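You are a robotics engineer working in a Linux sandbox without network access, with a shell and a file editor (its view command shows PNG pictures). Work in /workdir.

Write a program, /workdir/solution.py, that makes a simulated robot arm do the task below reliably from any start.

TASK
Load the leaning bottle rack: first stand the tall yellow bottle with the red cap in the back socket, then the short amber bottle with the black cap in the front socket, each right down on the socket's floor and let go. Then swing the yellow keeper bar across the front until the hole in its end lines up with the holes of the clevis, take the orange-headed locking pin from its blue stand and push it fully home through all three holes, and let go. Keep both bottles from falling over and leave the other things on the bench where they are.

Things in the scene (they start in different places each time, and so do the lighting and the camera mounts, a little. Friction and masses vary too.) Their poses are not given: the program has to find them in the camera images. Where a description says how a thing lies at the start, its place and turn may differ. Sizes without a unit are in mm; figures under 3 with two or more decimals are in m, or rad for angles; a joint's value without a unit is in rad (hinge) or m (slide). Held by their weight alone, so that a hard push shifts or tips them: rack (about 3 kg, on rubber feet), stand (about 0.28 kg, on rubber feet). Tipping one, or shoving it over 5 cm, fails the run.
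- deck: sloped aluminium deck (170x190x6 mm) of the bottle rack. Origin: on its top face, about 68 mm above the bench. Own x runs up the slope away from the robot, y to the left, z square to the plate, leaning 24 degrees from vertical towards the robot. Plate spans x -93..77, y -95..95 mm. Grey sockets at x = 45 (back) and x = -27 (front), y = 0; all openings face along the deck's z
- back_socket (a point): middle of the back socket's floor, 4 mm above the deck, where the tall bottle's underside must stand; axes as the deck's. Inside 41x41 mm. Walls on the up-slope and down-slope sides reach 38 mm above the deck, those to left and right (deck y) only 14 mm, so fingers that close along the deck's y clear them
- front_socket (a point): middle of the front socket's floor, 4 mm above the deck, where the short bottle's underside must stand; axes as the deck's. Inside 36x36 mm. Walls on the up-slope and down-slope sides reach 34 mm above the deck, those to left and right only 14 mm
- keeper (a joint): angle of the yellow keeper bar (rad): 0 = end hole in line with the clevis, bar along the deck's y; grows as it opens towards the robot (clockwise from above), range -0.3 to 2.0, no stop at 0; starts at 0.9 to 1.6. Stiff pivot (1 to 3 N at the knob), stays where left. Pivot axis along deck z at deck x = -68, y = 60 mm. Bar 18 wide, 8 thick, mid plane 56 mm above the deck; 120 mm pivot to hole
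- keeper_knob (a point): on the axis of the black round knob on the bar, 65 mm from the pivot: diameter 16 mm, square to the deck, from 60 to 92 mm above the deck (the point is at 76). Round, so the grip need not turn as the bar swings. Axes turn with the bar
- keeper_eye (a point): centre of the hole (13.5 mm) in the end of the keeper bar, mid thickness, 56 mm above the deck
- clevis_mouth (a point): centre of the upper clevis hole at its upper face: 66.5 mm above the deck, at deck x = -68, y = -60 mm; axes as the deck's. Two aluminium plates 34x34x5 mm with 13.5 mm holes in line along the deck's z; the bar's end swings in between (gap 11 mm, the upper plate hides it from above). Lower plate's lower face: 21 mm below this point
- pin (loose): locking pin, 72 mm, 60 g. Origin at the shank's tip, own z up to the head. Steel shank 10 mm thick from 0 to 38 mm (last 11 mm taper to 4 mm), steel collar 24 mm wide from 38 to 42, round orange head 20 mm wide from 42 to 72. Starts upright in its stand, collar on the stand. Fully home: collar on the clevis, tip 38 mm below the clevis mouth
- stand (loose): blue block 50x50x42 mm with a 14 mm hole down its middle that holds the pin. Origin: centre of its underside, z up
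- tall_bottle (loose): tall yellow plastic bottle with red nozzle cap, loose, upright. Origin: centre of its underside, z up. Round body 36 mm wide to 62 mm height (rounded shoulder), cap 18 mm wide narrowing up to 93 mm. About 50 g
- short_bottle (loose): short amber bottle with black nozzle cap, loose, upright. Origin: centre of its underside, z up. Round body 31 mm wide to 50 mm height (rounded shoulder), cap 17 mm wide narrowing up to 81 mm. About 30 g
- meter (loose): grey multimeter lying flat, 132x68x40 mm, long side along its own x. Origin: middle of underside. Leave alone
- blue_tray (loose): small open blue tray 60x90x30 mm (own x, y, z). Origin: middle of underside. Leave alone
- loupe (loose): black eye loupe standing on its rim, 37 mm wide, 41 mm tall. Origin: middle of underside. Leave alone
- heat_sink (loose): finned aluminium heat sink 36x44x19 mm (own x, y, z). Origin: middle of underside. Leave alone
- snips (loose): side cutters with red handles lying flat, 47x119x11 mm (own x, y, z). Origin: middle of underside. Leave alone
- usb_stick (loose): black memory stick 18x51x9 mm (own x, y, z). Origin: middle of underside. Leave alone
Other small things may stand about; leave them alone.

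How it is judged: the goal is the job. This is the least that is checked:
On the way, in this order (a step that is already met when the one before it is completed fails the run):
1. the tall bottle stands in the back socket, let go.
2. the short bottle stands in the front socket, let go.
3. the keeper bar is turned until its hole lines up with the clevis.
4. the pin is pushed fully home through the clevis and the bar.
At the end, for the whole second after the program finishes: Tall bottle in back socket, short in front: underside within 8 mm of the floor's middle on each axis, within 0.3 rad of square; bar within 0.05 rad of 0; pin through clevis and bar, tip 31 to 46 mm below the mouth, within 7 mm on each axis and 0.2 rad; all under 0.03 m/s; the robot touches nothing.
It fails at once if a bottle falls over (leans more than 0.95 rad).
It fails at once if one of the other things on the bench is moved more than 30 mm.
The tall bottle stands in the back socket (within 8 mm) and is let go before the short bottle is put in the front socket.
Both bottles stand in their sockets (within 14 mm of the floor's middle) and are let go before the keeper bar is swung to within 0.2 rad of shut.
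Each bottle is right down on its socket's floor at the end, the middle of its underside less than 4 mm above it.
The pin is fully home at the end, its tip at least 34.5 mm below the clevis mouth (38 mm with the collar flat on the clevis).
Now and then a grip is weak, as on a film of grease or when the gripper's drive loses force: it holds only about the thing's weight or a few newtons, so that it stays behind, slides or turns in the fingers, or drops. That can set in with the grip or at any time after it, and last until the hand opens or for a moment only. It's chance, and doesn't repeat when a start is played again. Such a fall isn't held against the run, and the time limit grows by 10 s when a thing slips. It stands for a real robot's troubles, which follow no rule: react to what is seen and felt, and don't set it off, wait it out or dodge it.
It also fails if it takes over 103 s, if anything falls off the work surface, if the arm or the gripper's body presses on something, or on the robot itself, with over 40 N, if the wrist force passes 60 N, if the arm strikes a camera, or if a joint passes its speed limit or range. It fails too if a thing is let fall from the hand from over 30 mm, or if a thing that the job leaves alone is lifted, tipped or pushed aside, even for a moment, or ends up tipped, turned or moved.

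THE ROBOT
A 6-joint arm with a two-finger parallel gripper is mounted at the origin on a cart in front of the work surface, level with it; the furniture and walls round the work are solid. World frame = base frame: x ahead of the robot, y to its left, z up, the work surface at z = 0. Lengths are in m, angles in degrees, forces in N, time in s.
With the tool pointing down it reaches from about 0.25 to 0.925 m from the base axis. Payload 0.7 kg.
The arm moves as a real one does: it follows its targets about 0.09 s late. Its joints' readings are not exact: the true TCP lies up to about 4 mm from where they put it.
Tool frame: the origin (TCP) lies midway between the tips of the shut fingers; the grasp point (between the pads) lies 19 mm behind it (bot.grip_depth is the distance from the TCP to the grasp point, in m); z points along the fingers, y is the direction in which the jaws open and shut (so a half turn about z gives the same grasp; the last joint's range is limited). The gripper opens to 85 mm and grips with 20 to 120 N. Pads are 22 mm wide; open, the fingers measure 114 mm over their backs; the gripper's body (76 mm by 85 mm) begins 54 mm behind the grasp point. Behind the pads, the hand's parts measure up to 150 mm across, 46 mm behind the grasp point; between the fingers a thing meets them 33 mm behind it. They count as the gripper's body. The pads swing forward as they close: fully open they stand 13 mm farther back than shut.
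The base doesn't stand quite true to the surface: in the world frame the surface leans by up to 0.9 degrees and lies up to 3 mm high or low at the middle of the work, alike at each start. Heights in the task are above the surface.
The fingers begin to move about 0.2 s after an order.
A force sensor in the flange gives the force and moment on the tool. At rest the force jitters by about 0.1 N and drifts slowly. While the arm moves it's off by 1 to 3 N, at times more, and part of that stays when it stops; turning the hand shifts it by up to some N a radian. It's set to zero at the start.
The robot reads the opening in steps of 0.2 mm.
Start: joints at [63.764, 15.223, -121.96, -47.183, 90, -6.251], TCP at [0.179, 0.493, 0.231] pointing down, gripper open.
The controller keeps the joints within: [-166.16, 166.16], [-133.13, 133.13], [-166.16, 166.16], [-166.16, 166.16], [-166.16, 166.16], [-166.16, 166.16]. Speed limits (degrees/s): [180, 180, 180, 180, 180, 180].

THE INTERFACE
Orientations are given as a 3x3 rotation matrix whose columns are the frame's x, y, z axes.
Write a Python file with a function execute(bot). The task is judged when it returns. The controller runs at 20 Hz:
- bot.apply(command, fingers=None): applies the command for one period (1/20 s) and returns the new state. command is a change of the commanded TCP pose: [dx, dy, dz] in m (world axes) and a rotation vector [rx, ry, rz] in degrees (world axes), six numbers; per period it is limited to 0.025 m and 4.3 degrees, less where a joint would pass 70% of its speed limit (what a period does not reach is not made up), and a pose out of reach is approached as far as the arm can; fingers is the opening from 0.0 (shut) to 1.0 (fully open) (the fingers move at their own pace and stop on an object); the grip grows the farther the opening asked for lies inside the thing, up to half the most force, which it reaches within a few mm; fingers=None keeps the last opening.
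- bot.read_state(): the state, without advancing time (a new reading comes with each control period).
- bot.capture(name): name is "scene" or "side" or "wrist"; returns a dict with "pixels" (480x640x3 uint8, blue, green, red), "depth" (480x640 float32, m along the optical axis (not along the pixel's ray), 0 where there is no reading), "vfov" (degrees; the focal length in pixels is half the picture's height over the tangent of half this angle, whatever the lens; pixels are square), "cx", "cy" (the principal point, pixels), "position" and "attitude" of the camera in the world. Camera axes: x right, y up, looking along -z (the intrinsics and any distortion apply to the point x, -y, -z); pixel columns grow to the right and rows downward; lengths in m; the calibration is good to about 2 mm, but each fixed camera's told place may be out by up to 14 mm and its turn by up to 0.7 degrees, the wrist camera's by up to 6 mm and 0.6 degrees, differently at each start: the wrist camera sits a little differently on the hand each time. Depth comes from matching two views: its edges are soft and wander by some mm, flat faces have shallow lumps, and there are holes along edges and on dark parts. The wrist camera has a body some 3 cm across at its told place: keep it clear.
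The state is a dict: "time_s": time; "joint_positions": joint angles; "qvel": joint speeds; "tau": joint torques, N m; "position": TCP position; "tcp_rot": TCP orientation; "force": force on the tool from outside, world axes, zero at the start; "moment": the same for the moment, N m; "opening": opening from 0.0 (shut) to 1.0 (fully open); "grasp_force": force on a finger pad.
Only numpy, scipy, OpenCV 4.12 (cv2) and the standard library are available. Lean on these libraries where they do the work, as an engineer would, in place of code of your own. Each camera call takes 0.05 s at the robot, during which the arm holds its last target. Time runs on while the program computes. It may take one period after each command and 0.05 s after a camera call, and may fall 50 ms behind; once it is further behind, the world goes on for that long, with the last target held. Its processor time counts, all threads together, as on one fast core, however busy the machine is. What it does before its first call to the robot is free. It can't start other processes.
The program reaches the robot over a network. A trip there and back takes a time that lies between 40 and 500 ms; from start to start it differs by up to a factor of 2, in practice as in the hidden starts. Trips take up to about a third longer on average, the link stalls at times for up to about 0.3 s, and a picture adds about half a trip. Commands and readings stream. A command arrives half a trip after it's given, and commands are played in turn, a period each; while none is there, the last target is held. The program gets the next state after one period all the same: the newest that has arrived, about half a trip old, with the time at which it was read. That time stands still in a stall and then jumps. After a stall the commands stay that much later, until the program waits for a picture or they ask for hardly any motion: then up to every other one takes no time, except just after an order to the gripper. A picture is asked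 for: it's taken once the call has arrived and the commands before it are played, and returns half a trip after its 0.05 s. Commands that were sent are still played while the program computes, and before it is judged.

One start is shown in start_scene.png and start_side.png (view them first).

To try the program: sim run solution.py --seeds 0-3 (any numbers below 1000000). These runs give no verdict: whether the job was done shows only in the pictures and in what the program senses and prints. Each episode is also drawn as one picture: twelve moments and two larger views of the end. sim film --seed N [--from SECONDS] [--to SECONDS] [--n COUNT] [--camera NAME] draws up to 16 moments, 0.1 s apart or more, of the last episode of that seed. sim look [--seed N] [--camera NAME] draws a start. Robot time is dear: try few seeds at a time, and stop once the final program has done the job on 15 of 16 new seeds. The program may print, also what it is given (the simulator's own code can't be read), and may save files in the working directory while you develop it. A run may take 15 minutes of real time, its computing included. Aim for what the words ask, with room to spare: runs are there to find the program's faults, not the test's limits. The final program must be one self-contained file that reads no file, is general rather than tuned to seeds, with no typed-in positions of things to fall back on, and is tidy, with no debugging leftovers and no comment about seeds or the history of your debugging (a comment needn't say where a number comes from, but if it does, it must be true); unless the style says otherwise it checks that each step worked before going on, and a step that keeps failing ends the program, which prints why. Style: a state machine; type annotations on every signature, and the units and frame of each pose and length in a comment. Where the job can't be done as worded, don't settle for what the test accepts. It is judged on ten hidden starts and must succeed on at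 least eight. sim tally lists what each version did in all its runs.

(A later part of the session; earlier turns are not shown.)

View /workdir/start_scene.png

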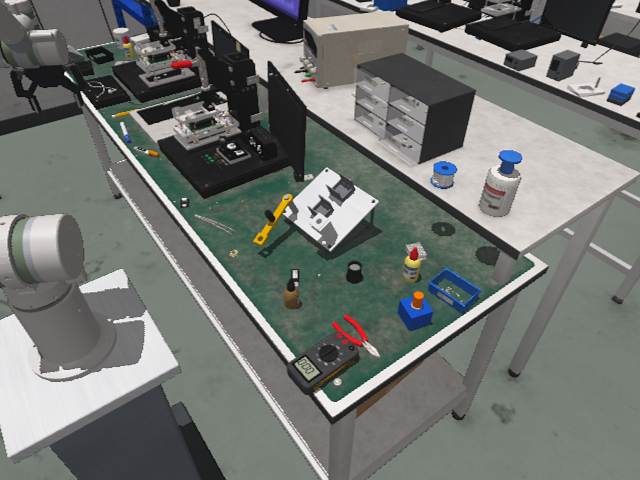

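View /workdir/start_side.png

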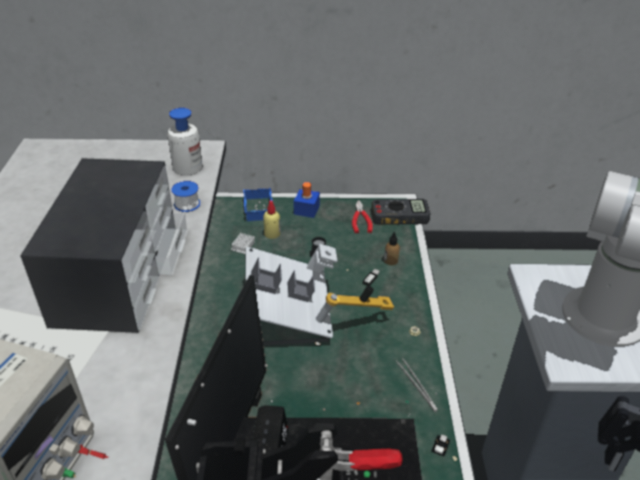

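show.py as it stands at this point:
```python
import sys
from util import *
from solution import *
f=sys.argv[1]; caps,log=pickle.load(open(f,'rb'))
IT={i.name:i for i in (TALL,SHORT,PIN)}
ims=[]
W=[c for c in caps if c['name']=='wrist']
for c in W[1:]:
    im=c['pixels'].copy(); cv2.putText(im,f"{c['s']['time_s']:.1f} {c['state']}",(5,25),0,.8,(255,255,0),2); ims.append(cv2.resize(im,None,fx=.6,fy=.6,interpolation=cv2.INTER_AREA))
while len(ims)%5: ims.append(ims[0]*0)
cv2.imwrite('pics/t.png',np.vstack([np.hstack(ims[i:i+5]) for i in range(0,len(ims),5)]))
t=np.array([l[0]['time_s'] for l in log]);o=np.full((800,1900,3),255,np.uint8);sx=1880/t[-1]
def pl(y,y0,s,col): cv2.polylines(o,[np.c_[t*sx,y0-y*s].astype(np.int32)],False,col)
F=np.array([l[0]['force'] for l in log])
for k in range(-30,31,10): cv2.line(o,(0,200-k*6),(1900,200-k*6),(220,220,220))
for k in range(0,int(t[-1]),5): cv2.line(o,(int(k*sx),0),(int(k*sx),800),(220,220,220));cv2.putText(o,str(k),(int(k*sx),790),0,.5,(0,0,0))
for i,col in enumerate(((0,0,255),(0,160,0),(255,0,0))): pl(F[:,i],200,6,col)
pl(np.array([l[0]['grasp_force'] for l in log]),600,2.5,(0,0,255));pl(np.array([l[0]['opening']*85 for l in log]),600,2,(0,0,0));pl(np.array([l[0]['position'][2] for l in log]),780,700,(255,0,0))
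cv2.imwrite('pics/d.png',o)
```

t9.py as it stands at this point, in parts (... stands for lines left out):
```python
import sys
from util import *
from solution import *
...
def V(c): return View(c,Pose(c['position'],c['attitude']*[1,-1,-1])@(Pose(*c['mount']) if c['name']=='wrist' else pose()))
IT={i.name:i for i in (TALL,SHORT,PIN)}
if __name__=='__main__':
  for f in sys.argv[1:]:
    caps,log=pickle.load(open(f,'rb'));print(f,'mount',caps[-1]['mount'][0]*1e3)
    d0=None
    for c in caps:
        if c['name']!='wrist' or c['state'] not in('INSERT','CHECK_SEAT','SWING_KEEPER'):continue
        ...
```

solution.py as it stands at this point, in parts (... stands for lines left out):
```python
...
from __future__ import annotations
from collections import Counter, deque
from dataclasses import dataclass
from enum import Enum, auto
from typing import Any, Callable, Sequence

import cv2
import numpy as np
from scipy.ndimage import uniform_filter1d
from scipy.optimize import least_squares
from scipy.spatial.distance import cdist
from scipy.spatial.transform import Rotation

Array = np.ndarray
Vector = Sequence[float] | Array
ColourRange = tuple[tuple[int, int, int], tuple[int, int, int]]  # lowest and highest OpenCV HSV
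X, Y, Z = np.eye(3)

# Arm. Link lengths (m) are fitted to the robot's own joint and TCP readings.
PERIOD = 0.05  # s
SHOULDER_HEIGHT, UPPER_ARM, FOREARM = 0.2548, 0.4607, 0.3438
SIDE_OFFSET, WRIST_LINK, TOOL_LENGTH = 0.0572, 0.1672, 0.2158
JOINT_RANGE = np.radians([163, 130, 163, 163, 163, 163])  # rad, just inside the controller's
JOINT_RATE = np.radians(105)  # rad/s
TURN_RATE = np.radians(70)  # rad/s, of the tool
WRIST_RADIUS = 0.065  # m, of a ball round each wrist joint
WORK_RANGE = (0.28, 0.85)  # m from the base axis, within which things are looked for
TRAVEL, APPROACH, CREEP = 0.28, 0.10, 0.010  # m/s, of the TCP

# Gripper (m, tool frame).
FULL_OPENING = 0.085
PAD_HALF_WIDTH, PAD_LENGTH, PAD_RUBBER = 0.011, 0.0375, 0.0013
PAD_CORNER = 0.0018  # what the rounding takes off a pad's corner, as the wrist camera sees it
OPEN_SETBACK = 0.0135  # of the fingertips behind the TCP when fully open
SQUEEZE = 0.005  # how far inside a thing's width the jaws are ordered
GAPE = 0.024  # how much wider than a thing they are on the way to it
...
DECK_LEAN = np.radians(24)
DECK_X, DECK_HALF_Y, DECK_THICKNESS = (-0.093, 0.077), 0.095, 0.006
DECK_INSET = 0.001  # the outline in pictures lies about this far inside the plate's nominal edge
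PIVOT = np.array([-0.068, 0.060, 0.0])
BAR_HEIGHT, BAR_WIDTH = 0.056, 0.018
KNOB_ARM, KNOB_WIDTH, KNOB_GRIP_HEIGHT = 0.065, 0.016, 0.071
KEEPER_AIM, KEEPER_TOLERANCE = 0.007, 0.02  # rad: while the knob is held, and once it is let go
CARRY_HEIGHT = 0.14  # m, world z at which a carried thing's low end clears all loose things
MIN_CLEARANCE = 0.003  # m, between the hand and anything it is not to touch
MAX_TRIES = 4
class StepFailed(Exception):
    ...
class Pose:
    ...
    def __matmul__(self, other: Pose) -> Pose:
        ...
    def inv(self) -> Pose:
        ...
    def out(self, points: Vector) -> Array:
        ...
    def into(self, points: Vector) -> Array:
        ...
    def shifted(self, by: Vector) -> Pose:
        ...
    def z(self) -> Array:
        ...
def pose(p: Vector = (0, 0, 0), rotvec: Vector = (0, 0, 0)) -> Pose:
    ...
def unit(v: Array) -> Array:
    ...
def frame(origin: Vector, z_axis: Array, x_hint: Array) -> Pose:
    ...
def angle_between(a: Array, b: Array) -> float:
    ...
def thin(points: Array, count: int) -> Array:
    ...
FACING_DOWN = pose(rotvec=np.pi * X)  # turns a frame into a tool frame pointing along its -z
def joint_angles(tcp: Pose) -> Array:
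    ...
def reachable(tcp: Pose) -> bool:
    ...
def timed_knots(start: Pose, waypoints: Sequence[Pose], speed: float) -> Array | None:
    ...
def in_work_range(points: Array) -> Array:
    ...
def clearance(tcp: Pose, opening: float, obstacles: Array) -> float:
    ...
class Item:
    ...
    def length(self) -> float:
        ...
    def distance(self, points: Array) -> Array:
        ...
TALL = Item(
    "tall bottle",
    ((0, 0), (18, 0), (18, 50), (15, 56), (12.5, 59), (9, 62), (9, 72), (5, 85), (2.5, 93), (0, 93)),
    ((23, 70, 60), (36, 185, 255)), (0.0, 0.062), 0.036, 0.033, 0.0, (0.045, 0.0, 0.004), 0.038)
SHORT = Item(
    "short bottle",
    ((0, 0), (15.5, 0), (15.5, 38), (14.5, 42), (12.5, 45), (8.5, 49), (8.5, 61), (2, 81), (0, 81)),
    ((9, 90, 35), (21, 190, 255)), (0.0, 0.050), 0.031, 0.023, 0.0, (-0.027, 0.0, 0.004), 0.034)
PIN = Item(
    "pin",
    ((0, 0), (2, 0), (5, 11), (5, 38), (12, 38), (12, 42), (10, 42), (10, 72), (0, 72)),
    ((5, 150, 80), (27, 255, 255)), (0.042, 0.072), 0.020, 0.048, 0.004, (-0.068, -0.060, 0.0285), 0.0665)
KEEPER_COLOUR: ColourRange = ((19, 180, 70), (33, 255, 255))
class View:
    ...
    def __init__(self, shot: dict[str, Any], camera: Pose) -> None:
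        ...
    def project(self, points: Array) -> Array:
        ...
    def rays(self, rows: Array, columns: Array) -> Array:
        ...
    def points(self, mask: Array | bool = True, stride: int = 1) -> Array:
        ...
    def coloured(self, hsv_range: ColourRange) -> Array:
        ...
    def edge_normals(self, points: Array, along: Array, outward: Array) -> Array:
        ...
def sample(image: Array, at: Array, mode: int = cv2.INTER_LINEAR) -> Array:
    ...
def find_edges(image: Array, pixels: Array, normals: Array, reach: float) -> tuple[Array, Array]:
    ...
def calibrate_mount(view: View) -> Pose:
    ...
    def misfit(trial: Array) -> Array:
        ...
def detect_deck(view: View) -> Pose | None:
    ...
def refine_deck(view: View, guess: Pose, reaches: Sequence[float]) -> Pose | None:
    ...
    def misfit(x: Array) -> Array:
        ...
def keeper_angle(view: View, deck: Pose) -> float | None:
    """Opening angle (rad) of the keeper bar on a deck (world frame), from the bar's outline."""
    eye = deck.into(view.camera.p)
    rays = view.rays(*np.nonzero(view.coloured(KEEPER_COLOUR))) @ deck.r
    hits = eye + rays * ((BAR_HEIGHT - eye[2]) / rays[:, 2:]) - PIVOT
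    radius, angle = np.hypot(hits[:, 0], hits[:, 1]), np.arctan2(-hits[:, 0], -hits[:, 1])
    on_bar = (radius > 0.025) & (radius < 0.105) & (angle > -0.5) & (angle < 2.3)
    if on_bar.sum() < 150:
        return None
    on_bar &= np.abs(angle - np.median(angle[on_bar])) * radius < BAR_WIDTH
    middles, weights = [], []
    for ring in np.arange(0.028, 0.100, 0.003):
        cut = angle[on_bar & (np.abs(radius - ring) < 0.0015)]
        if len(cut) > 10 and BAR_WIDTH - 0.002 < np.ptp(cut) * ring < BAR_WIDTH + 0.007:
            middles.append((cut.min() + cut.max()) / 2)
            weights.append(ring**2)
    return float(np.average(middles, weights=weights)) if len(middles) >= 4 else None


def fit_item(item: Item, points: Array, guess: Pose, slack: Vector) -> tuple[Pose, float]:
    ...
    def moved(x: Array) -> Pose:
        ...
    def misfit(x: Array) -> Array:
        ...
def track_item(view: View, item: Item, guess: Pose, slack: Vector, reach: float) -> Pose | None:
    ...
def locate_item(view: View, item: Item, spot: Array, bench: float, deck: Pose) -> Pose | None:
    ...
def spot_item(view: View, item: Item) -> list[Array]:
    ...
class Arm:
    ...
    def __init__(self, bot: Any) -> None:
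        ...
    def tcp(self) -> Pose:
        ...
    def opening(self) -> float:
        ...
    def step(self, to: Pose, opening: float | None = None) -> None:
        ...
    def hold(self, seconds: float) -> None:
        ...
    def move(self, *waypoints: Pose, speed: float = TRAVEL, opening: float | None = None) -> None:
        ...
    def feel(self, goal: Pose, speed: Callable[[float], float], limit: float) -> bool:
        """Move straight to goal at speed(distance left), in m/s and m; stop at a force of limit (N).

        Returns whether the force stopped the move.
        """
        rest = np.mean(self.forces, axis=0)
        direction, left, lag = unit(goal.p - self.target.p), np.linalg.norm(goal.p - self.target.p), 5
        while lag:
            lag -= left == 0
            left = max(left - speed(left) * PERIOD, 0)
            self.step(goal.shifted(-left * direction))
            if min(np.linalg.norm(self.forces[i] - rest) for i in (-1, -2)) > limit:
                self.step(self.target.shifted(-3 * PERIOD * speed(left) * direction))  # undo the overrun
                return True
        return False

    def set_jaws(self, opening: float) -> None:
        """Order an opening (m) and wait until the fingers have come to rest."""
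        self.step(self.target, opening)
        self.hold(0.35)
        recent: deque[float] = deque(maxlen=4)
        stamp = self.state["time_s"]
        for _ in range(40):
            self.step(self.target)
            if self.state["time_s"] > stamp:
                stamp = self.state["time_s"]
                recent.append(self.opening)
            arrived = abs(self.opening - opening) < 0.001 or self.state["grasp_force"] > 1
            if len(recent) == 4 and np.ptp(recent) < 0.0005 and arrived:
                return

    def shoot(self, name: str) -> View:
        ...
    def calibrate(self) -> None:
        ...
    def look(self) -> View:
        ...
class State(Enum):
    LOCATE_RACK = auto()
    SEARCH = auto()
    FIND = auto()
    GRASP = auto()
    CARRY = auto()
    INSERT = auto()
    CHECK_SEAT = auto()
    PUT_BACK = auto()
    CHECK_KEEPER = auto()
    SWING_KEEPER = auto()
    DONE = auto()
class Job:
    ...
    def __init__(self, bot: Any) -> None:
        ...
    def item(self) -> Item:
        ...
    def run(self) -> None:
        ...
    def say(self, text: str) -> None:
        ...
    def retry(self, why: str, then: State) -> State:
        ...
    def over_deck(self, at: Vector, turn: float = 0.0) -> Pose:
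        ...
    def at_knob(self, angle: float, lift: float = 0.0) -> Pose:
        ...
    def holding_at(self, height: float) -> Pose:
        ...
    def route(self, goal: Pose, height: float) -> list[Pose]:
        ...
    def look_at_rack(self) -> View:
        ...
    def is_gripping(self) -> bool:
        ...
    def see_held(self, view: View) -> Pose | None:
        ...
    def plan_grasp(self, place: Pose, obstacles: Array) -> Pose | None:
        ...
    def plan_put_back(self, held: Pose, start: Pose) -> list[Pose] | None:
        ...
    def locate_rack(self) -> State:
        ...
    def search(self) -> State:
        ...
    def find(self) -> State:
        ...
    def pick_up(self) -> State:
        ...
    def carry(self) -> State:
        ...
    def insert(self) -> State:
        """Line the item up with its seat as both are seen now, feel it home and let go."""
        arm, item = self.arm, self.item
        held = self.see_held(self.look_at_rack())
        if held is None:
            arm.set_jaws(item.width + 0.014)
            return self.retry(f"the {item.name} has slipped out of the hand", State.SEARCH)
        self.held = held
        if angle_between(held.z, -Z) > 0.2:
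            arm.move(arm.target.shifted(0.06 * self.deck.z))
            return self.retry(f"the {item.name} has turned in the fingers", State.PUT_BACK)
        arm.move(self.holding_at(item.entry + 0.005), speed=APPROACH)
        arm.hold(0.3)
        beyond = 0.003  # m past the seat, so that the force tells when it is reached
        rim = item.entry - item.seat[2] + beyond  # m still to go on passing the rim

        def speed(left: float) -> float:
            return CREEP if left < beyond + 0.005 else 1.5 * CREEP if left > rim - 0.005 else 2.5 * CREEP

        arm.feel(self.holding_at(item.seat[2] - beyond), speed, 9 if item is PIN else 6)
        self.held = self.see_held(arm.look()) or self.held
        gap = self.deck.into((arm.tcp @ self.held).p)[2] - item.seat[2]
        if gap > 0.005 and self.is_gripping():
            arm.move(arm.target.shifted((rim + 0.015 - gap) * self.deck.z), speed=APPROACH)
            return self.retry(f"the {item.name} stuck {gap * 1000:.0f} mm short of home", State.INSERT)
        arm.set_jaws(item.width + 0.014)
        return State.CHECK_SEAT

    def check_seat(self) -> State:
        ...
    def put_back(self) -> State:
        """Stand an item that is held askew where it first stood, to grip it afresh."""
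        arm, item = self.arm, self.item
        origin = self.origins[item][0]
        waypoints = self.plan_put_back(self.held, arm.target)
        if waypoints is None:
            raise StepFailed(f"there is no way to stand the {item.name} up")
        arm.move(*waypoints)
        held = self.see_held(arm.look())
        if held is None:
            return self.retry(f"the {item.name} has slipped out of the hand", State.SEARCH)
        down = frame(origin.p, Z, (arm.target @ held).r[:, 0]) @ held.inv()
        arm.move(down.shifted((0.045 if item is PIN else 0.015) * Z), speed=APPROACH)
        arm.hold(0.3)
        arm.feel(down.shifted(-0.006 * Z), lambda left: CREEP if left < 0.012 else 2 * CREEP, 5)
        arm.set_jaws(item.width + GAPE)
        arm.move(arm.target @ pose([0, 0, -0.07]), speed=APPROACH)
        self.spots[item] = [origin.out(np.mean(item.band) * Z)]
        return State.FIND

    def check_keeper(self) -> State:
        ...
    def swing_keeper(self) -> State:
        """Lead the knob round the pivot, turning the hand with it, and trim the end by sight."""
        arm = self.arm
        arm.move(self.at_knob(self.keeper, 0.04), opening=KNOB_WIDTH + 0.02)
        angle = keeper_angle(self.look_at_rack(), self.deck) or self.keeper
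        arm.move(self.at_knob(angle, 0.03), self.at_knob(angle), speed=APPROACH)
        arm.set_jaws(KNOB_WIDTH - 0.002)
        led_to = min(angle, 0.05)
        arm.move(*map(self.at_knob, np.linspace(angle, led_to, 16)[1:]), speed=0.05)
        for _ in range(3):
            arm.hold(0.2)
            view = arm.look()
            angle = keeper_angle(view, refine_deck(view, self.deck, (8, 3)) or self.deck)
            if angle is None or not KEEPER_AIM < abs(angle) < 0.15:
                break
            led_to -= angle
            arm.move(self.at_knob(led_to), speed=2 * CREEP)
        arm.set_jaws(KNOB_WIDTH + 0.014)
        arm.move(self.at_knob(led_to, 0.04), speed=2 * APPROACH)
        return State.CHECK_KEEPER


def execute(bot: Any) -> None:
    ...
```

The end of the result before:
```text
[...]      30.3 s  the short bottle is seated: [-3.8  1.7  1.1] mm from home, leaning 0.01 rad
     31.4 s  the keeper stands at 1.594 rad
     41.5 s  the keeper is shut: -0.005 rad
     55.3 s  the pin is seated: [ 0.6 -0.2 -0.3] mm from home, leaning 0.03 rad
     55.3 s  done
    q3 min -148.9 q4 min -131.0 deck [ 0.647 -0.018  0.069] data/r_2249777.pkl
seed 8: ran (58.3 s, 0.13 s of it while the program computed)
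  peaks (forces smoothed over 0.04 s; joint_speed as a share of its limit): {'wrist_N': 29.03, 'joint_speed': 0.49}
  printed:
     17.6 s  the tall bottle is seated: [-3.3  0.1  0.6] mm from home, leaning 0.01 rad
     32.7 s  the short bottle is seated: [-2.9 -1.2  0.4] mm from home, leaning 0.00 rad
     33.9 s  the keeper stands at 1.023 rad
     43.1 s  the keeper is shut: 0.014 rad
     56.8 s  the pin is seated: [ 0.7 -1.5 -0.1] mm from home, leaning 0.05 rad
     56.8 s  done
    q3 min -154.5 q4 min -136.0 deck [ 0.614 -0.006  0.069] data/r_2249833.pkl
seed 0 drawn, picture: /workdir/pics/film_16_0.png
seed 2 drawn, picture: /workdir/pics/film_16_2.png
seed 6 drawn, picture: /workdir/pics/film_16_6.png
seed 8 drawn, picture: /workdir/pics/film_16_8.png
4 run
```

```bash
cd /workdir; sed -i "s/'SWING_KEEPER'):continue/'SWING_KEEPER','CHECK_KEEPER'):continue/" t9.py; python3 t9.py data/r_2249774.pkl data/r_2249783.pkl data/r_2249777.pkl| sed 's/clevis \[[^]]*\]//'; python3 show.py data/r_2249774.pkl
```

View /workdir/pics/t.png

View /workdir/pics/d.png

```text
data/r_2249774.pkl mount [-2.66 -3.26 -0.11]
11.6 INSERT [0. 0. 0.] [0. 0. 0.]  tcp [44.97  0.64 92.45] 9 held [ 0.38  0.75 32.81] [ 0.04 -0.02] was [ 0.04  0.03 33.31] [ 0.3  -0.16]
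15.2 INSERT [ 0.4  -0.64  0.31] [-0.04  0.08  0.04]  tcp [46.88  1.85 38.26] 9 held [ 0.81  0.09 33.33] [-0.11 -0.08] was [ 0.38  0.75 32.81] [ 0.04 -0.02]
17.0 CHECK_SEAT [-0.27  0.29 -0.31] [-0.1   0.02 -0.01]  tcp [ 45.24  -0.26 117.2 ] 9 
25.9 INSERT [0.23 0.29 0.15] [0.   0.03 0.  ]  tcp [-26.99  -0.57  78.67] 9 held [ 1.47  1.13 22.98] [-3.05 -0.55] was [ 1.63  0.3  23.45] [-3.38 -0.58]
29.6 INSERT [ 0.66 -0.22  0.3 ] [-0.07 -0.04 -0.02]  tcp [-24.87   2.32  28.27] 9 held [ 3.21  0.39 23.79] [-4.49 -0.63] was [ 1.47  1.13 22.98] [-3.05 -0.55]
31.6 CHECK_SEAT [-0.02  0.56 -0.12] [ 0.01  0.01 -0.01]  tcp [-26.47   0.2  105.8 ] 9 
32.6 CHECK_KEEPER [-0.07  1.16 -0.43] [ 0.08 -0.01 -0.02]  tcp [-69.56  10.04 150.86] 1.475 
34.7 SWING_KEEPER [ 1.6  -0.29  1.28] [-0.43 -0.65  0.02]  tcp [-132.27   54.56  112.29] 1.481 
39.1 SWING_KEEPER [ 1.62  0.42 -0.1 ] [-0.11 -0.03 -0.36]  tcp [-72.5   -4.96  71.11] 0.06 
40.3 SWING_KEEPER [ 1.61  0.44 -0.23] [-0.15  0.04 -0.35]  tcp [-68.85  -5.15  71.18] 0.004 
42.5 CHECK_KEEPER [ 0.95  1.17 -0.95] [-0.11 -0.01 -0.3 ]  tcp [-70.32   9.35 152.54] 0.009 
50.1 INSERT [ 0.7   1.42 -0.12] [-0.22  0.   -0.33]  tcp [-67.06 -61.   138.27] 0.006 held [-1.52 -0.08 51.03] [1.86 0.55] was [-0.4  -0.55 51.28] [0.65 0.54]
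53.9 INSERT [0.97 0.76 0.27] [-0.14 -0.07 -0.34]  tcp [-66.98 -58.68  80.04] 0.003 held [-0.36 -0.5  51.21] [0.62 0.42] was [-1.52 -0.08 51.03] [1.86 0.55]
55.7 CHECK_SEAT [ 0.68  1.56 -0.27] [-0.15 -0.06 -0.29]  tcp [-67.51 -59.2  158.69] 0.008 
data/r_2249783.pkl mount [-1.35 -3.67 -1.08]
11.6 INSERT [0. 0. 0.] [0. 0. 0.]  tcp [44.69  1.94 92.94] 9 held [-0.29  0.82 32.77] [ 0.7  -1.12] was [-0.5   1.19 33.37] [ 0.89 -1.21]
15.4 INSERT [ 0.39  0.12 -0.14] [ 0.04  0.03 -0.04]  tcp [46.98  0.63 37.94] 9 held [ 0.    1.22 33.47] [ 0.7  -1.32] was [-0.29  0.82 32.77] [ 0.7  -1.12]
17.3 CHECK_SEAT [-0.04 -0.11 -0.15] [ 0.11  0.05 -0.02]  tcp [ 45.21   0.2  115.75] 9 
26.5 INSERT [-0.01 -0.08  0.15] [ 0.04  0.02 -0.01]  tcp [-26.56   2.02  78.81] 9 held [-0.13  1.22 23.07] [-0.65 -1.88] was [ 0.19  1.29 23.5 ] [-1.09 -1.97]
30.2 INSERT [0.28 0.09 0.09] [0.04 0.02 0.01]  tcp [-24.6    0.83  28.22] 9 held [ 1.33  1.2  23.92] [-1.86 -1.72] was [-0.13  1.22 23.07] [-0.65 -1.88]
32.1 CHECK_SEAT [-0.12 -0.06  0.2 ] [-0.05  0.01  0.  ]  tcp [-26.06   0.05 106.01] 9 
33.2 CHECK_KEEPER [-0.47 -0.21  0.25] [-0.05 -0.04 -0.01]  tcp [-69.12  10.68 150.83] 0.91 
34.8 SWING_KEEPER [-1.2  -0.09  0.04] [ 0.04  0.12 -0.05]  tcp [-118.05   20.27  111.85] 0.909 
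38.5 SWING_KEEPER [-1.2  -0.11  0.29] [ 0.02 -0.02 -0.01]  tcp [-71.17  -4.83  71.01] 0.042 
39.7 SWING_KEEPER [-1.21 -0.16  0.26] [ 0.1  -0.09 -0.  ]  tcp [-68.35  -4.8   71.12] -0.001 
42.0 CHECK_KEEPER [-0.57 -0.26  0.23] [ 0.02 -0.03  0.07]  tcp [-69.47  10.58 151.1 ] 0.017 
50.2 INSERT [-0.35 -0.33  0.17] [0.02 0.05 0.12]  tcp [-67.05 -60.08 136.29] 0.016 held [-1.97  0.68 47.94] [1.54 0.34] was [-0.72  0.03 48.45] [0.18 0.15]
54.3 INSERT [-0.11 -0.25  0.16] [0.09 0.07 0.04]  tcp [-66.12 -58.5   76.38] 0.007 held [-1.18 -0.03 48.39] [0.67 0.37] was [-1.97  0.68 47.94] [1.54 0.34]
56.2 CHECK_SEAT [-0.49 -0.37  0.07] [ 0.01 -0.11  0.1 ]  tcp [-65.93 -58.96 155.89] 0.006 
data/r_2249777.pkl mount [-2.54 -0.92  4.58]
11.5 INSERT [0. 0. 0.] [0. 0. 0.]  tcp [44.59  0.14 93.05] 9 held [ 0.35  0.11 33.11] [0.82 0.56] was [ 0.15 -0.69 33.9 ] [0.9  0.67]
15.1 INSERT [ 0.39 -0.34 -0.01] [ 0.03  0.05 -0.05]  tcp [45.97  1.07 38.46] 9 held [-0.19 -0.45 33.73] [1.42 0.43] was [ 0.35  0.11 33.11] [0.82 0.56]
16.9 CHECK_SEAT [-0.26  0.1  -0.14] [ 0.09  0.04 -0.05]  tcp [ 44.64   1.64 117.18] 9 
25.0 INSERT [ 0.01  0.38 -0.03] [ 0.1   0.12 -0.04]  tcp [-27.33  -0.85  79.44] 9 held [ 1.21  0.66 23.52] [-0.28  0.16] was [ 0.95 -0.2  23.79] [-0.13  0.27]
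28.5 INSERT [0.31 0.16 0.04] [-0.03  0.03 -0.05]  tcp [-26.93   1.22  28.35] 9 held [ 0.78 -0.2  23.77] [0.17 0.18] was [ 1.21  0.66 23.52] [-0.28  0.16]
30.3 CHECK_SEAT [-0.18  0.63 -0.13] [ 0.01  0.01 -0.07]  tcp [-27.22   1.1  107.38] 9 
31.4 CHECK_KEEPER [-0.6   1.1  -0.42] [0.01 0.02 0.02]  tcp [-69.41   9.47 150.45] 1.594 
33.5 SWING_KEEPER [0.98 1.01 0.69] [-0.07 -0.4  -0.07]  tcp [-132.97   61.63  112.05] 1.595 
38.1 SWING_KEEPER [ 0.98  0.97 -0.28] [-0.23  0.02 -0.27]  tcp [-72.    -4.97  71.2 ] 0.052 
39.3 SWING_KEEPER [ 0.98  0.86 -0.19] [-0.14 -0.02 -0.29]  tcp [-68.5   -4.94  71.17] -0.002 
41.5 CHECK_KEEPER [ 0.05  1.22 -0.67] [-0.1  -0.05 -0.31]  tcp [-69.15   9.43 152.25] -0.005 
49.7 INSERT [-0.2   1.17 -0.11] [-0.06 -0.13 -0.33]  tcp [-65.55 -60.48 136.13] -0.007 held [-2.31  0.82 47.99] [ 1.11 -0.  ] was [-1.1   0.12 48.37] [ 0.05 -0.01]
53.5 INSERT [-0.21  0.78  0.01] [-0.09  0.   -0.29]  tcp [-65.42 -58.75  76.46] -0.012 held [-1.86  0.16 48.22] [0.73 0.08] was [-2.31  0.82 47.99] [ 1.11 -0.  ]
55.3 CHECK_SEAT [-0.11  1.3  -0.3 ] [-0.11  0.03 -0.3 ]  tcp [-66.56 -58.59 155.15] -0.002
```

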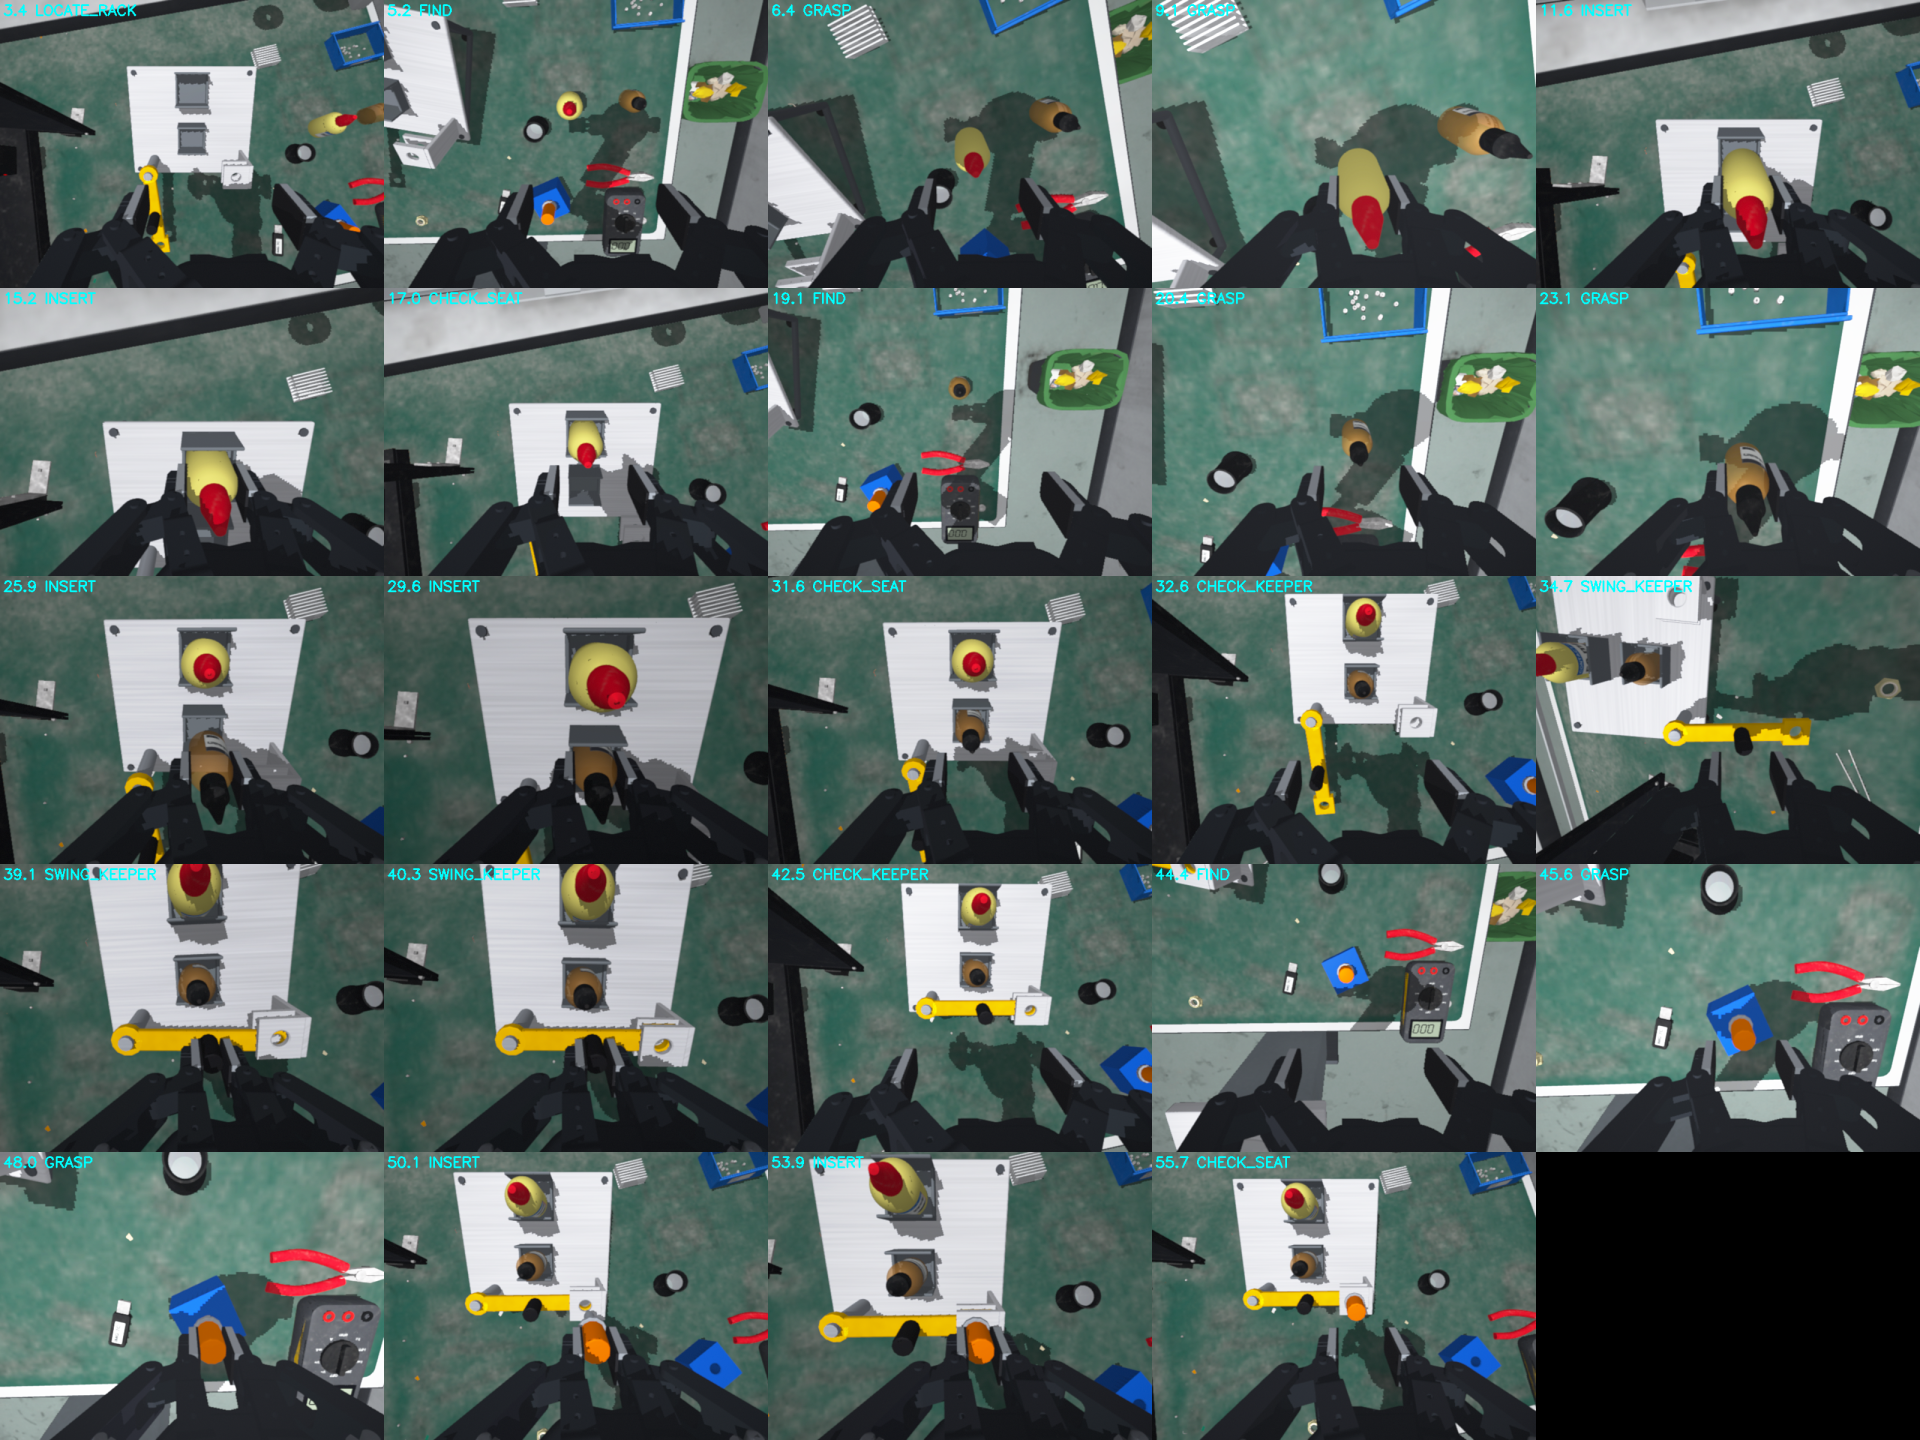

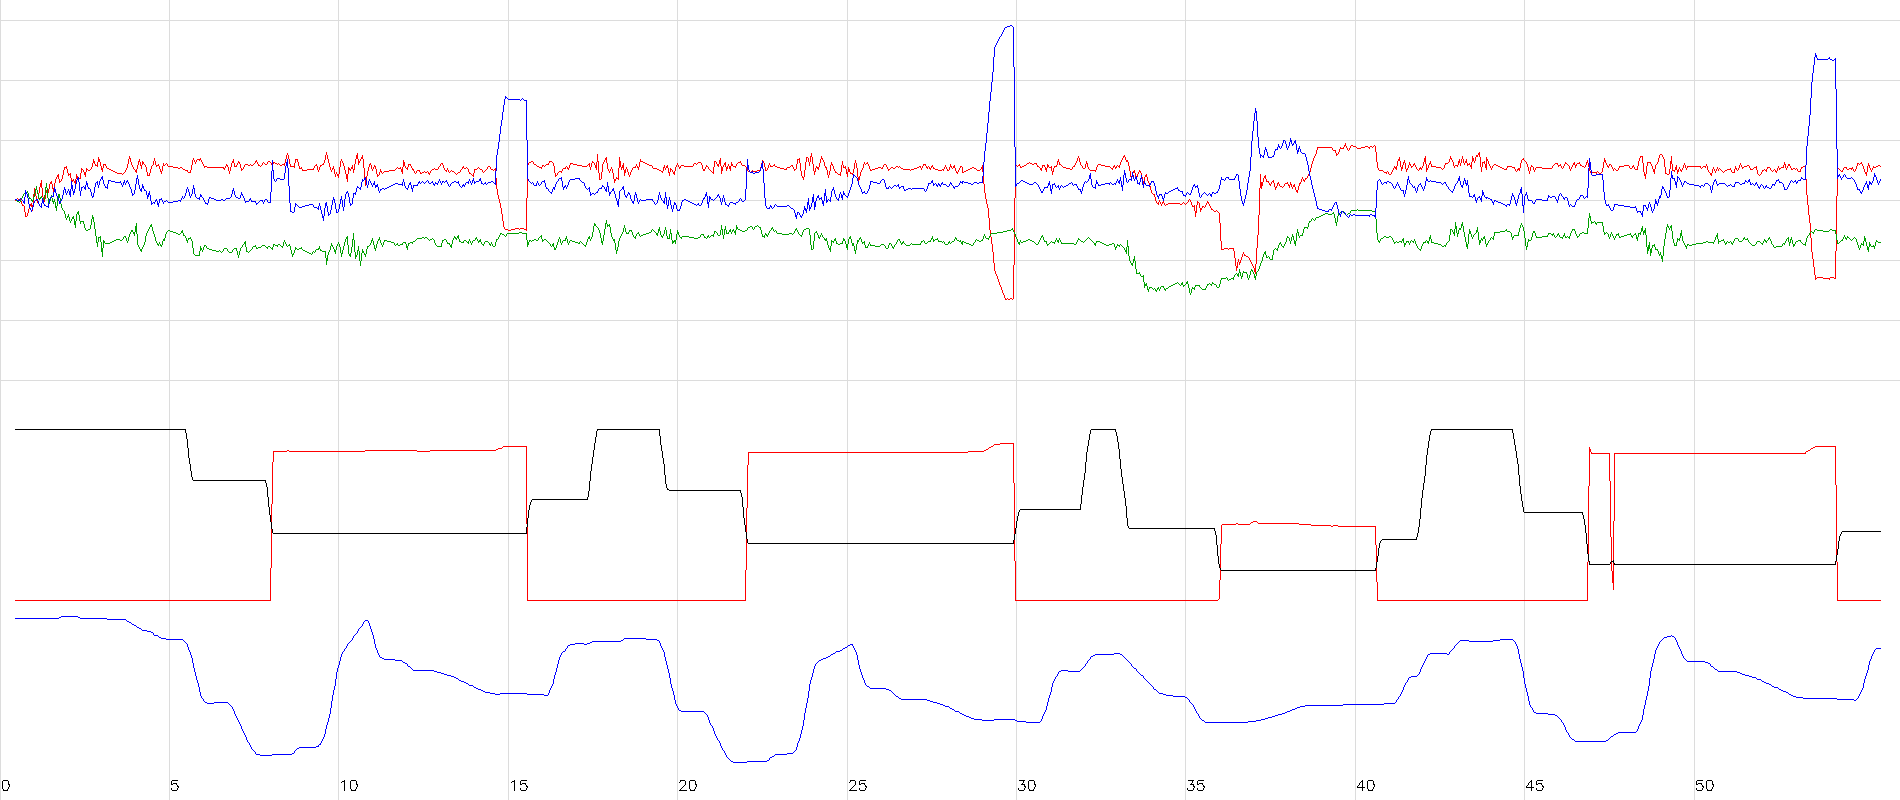

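```bash
cd /workdir; cat > t15.py <<'E'
from t9 import *
ims=[];o2=np.zeros((750,1500,3),np.uint8)
for f in sorted(glob.glob('data/r_*'))[:4]:
    caps,log=pickle.load(open(f,'rb'));row=[]
    for i,(n,it) in enumerate(IT.items()):
        c=[c for c in caps if c['state']=='INSERT' and c['item']==n][0];v=V(c);T=Pose(c['s']['position'],c['s']['tcp_rot'])
        p=track_item(v,it,T@Pose(*c['held']),(0.005, 0.001, 0.01, 0.005, 0.2), 0.025)
        r,cc=np.mgrid[200:440,270:430];P=v.camera.p+v.rays(r,cc)*v.depth[r,cc,None];D=it.distance(p.into(P.reshape(-1,3))).reshape(r.shape)
        h=cv2.applyColorMap(np.clip(D/.004*255+128,0,255).astype(np.uint8),cv2.COLORMAP_JET);h[~v.solid[r,cc]|(abs(D)>.005)]=0
        o=cv2.resize(v.pixels,None,fx=2,fy=2);a=np.linspace(0,6.28,40)
        for rr,z in it.profile[1:-1]: cv2.polylines(o,[np.round((v.project(p.out(np.c_[rr*np.cos(a),rr*np.sin(a),z+0*a]/1e3))*2+.5)*8).astype(np.int32)],True,(255,255,0),1,cv2.LINE_AA,3)
        o=o[400:880,540:860].copy();cv2.putText(o,str(np.degrees((T.inv()@p).z[:2]).round(1)),(0,20),0,.6,(0,0,255),2)
        row+=[o,cv2.resize(h,None,fx=2,fy=2)]
    ims.append(np.hstack(row))
cv2.imwrite('pics/t.png',np.vstack(ims))
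E
python3 t15.py
```

View /workdir/pics/t.png

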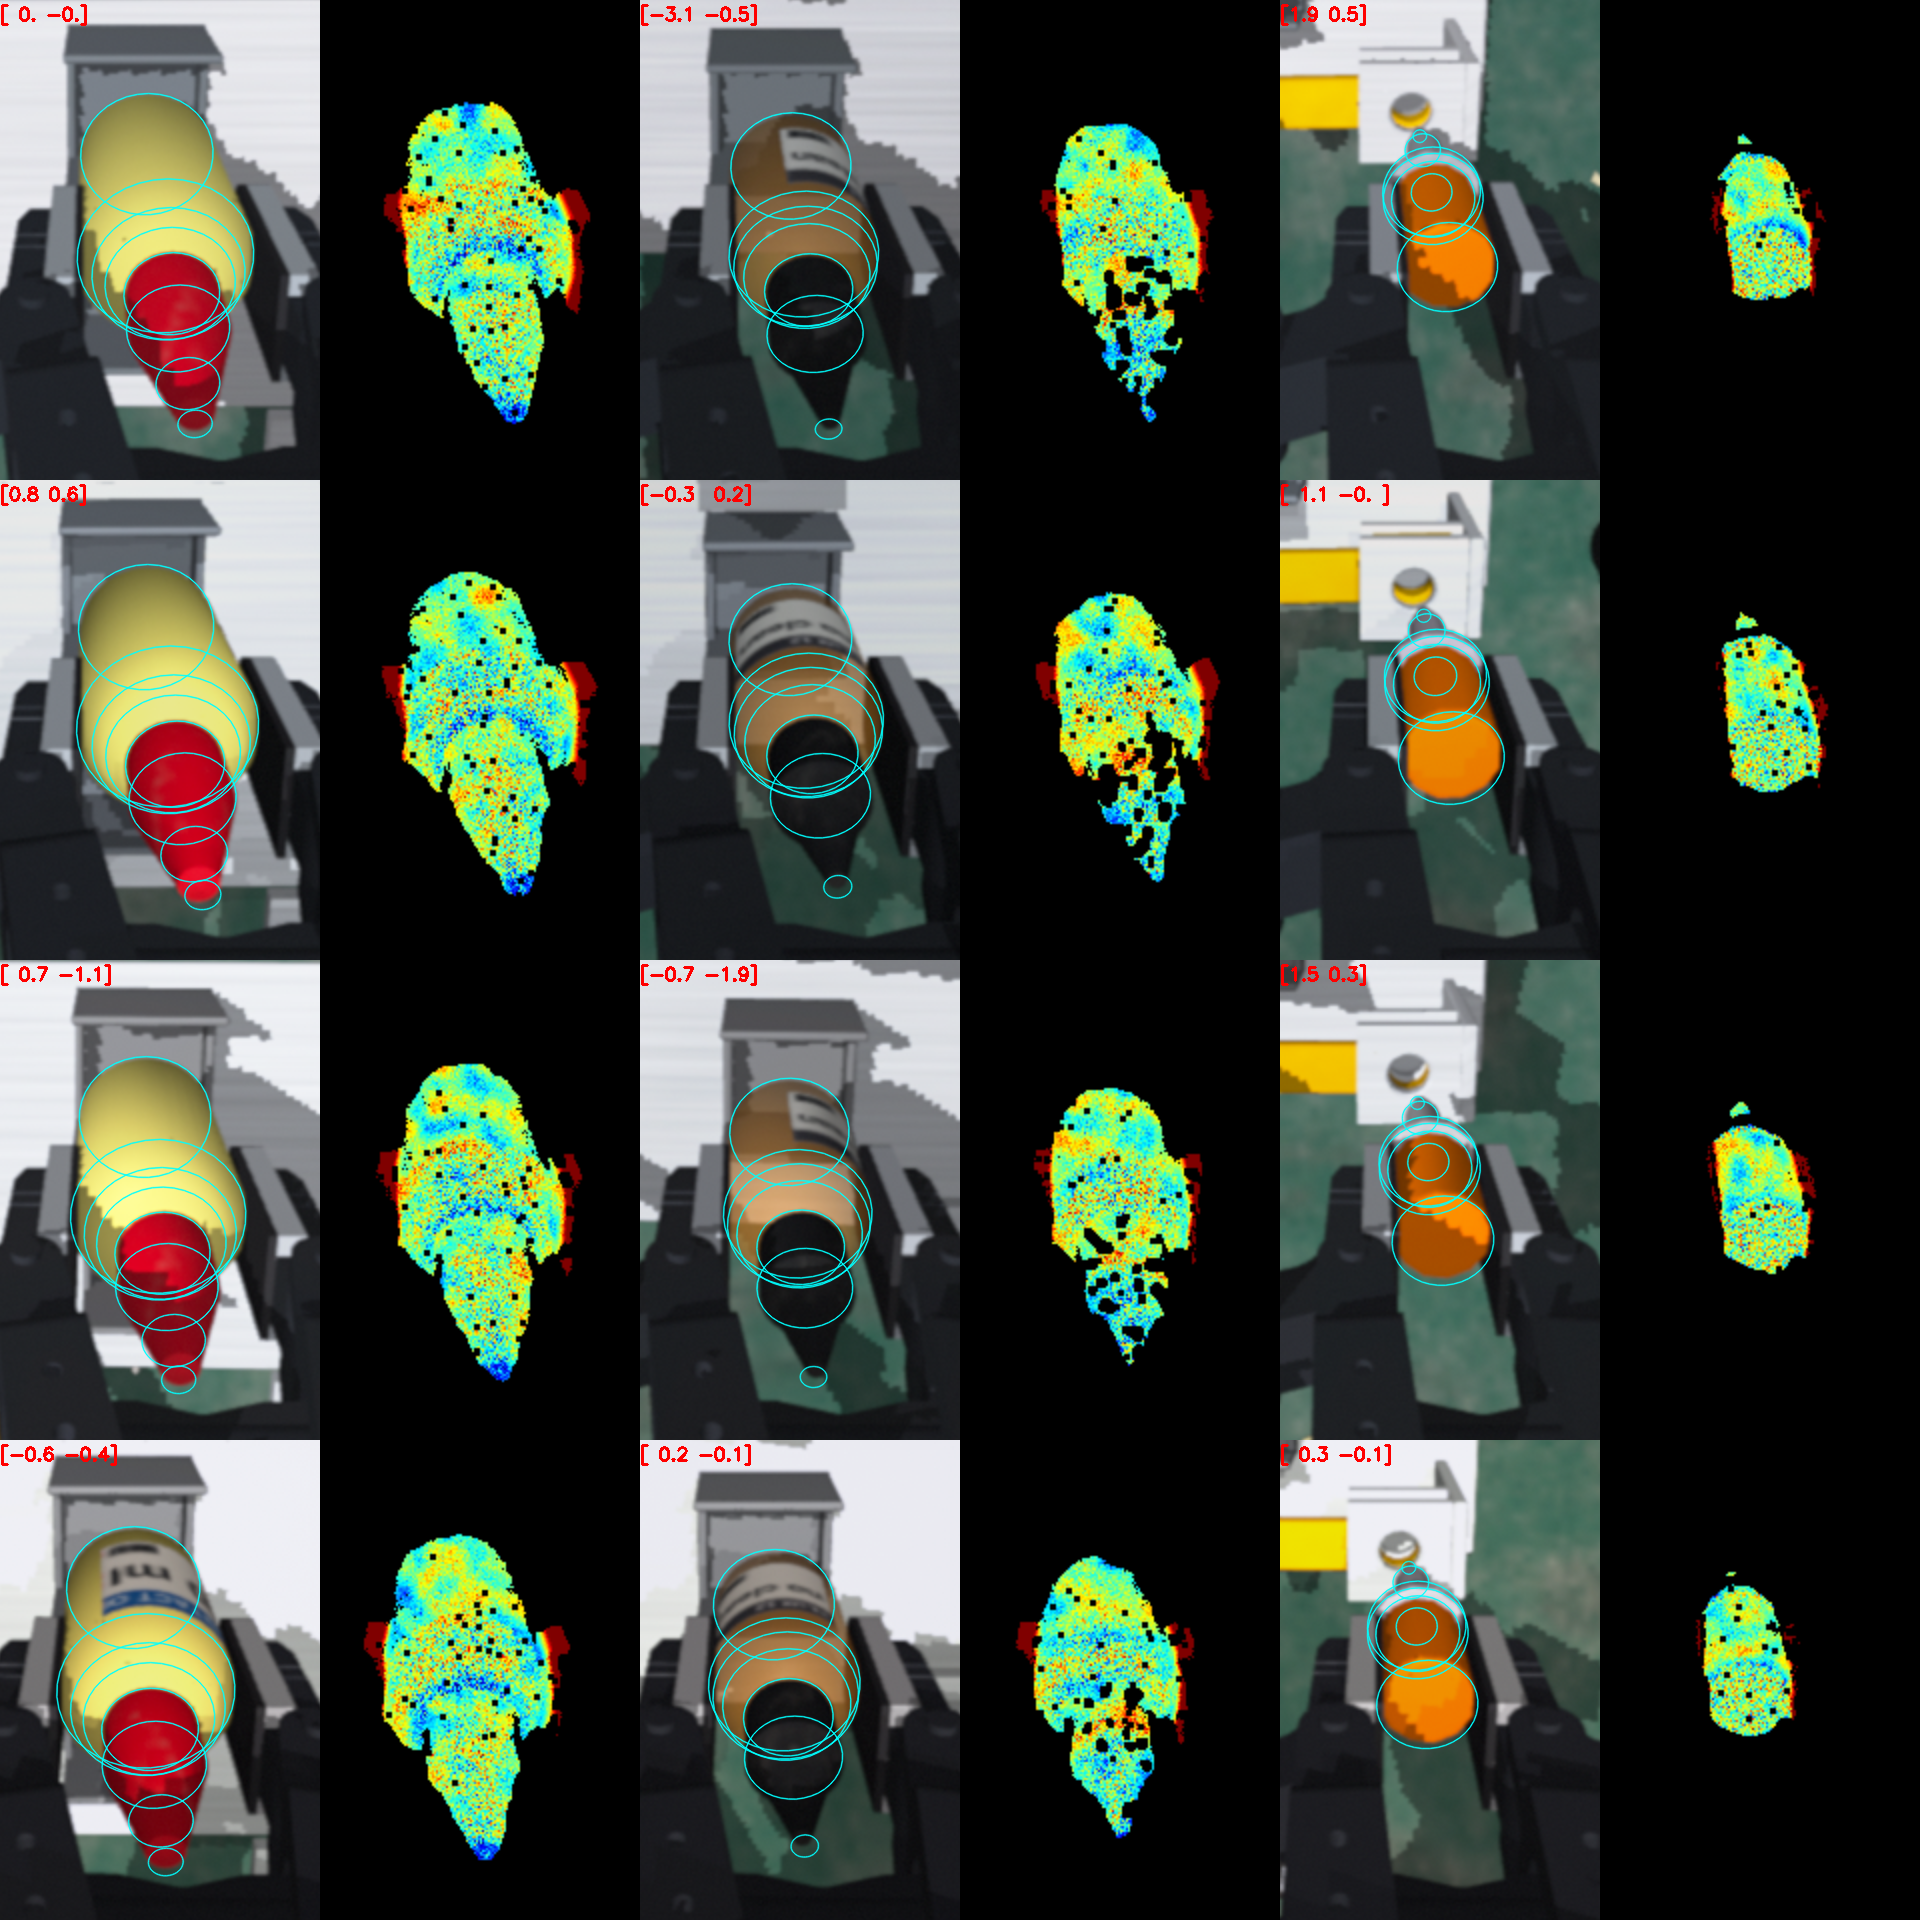

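```bash
cd /workdir; python3 - <<'E'
s=open('solution.py').read()
def rep(a,b):
    global s
    assert a in s,a
    s=s.replace(a,b)
rep('''    middles, weights = [], []
''','''    rings, middles = [], []
''')
rep('''            middles.append((cut.min() + cut.max()) / 2)
            weights.append(ring**2)
    return float(np.average(middles, weights=weights)) if len(middles) >= 4 else None
''','''            rings.append(ring)
            middles.append((cut.min() + cut.max()) / 2)
    if len(rings) < 4:
        return None
    rough = float(np.median(middles))
    if np.ptp(rings) < 0.05:
        return rough
    # The bar's direction, unlike its bearing from the pivot, is not upset by an error in the deck's place.
    return rough + float(theilslopes((np.array(middles) - rough) * rings, rings)[0])
''')
rep("from scipy.spatial.transform import Rotation\n","from scipy.spatial.transform import Rotation\nfrom scipy.stats import theilslopes\n")
i=s.index("        rest = np.mean(self.forces");j=s.index("    def set_jaws")
s=s[:i]+'''        rest = np.mean(self.forces, axis=0)
        direction, left = unit(goal.p - self.target.p), np.linalg.norm(goal.p - self.target.p)
        stamp, lag = -1.0, 6  # the last reading's time, and the readings to wait for at the goal
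        while lag:
            if self.state["time_s"] > stamp:  # stand still while the link is stalled
                stamp = self.state["time_s"]
                lag -= left == 0
                left = max(left - speed(left) * PERIOD, 0)
            self.step(goal.shifted(-left * direction))
            if min(np.linalg.norm(self.forces[i] - rest) for i in (-1, -2)) > limit:
                self.step(self.target.shifted(-OVERRUN * speed(left) * direction))
                return True
        return False

'''+s[j:]
rep("TRAVEL, APPROACH, CREEP = 0.28, 0.10, 0.010  # m/s, of the TCP","TRAVEL, APPROACH, CREEP = 0.28, 0.10, 0.006  # m/s, of the TCP\nOVERRUN = 0.25  # s, about how long the arm goes on after a contact before it is stopped")
rep("return CREEP if left < beyond + 0.005 else 1.5 * CREEP if left > rim - 0.005 else 2.5 * CREEP","return CREEP if left < beyond + 0.003 else 1.5 * CREEP if left > rim - 0.003 else 3 * CREEP")
rep("arm.move(self.holding_at(item.entry + 0.005), speed=APPROACH)","arm.move(self.holding_at(item.entry + 0.004), speed=APPROACH)")
rep("lambda left: CREEP if left < 0.012 else 2 * CREEP, 5)","lambda left: CREEP if left < 0.010 else 2 * CREEP, 5)")
rep("arm.move(self.at_knob(led_to), speed=2 * CREEP)","arm.move(self.at_knob(led_to), speed=3 * CREEP)")
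open('solution.py','w').write(s)
E
python3 t9.py data/r_2249774.pkl data/r_2249783.pkl data/r_2249777.pkl old/r_2244686.pkl old/r_2245464.pkl | awk '$1>31' | sed 's/\[.*tcp \[[^]]*\]//; s/held.*//' | paste -sd' ' | sed 's/ \(data\|old\)/\n/g'
```

```text
data/r_2249774.pkl mount [-2.66 -3.26 -0.11] 31.6 CHECK_SEAT  9  32.6 CHECK_KEEPER  1.46  34.7 SWING_KEEPER  1.468  39.1 SWING_KEEPER  0.046  40.3 SWING_KEEPER  -0.012  42.5 CHECK_KEEPER  -0.005  50.1 INSERT  -0.005  53.9 INSERT  -0.01  55.7 CHECK_SEAT  -0.005 
/r_2249783.pkl mount [-1.35 -3.67 -1.08] 32.1 CHECK_SEAT  9  33.2 CHECK_KEEPER  0.909  34.8 SWING_KEEPER  0.909  38.5 SWING_KEEPER  0.051  39.7 SWING_KEEPER  0.01  42.0 CHECK_KEEPER  0.011  50.2 INSERT  0.014  54.3 INSERT  0.002  56.2 CHECK_SEAT  0.002 
/r_2249777.pkl mount [-2.54 -0.92  4.58] 31.4 CHECK_KEEPER  1.594  33.5 SWING_KEEPER  1.589  38.1 SWING_KEEPER  0.035  39.3 SWING_KEEPER  -0.016  41.5 CHECK_KEEPER  -0.015  49.7 INSERT  -0.016  53.5 INSERT  -0.013  55.3 CHECK_SEAT  -0.014 
/r_2244686.pkl mount [-1.99  5.    0.14] 31.5 SWING_KEEPER  0.934  33.2 SWING_KEEPER  0.938  38.5 SWING_KEEPER  -0.007  39.5 SWING_KEEPER  -0.009  43.6 SWING_KEEPER  -0.025  53.4 INSERT  -0.02  56.5 INSERT  0.0  61.3 CHECK_SEAT  0.002 
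/r_2245464.pkl mount [ 0.94 -0.1   2.04] 31.8 SWING_KEEPER  1.346  33.8 SWING_KEEPER  1.345  39.7 SWING_KEEPER  -0.033  40.7 SWING_KEEPER  -0.03  45.0 SWING_KEEPER  -0.034  46.0 SWING_KEEPER  -0.033  50.2 SWING_KEEPER  -0.021  59.2 INSERT  -0.019  63.9 CHECK_SEAT  -0.009
```

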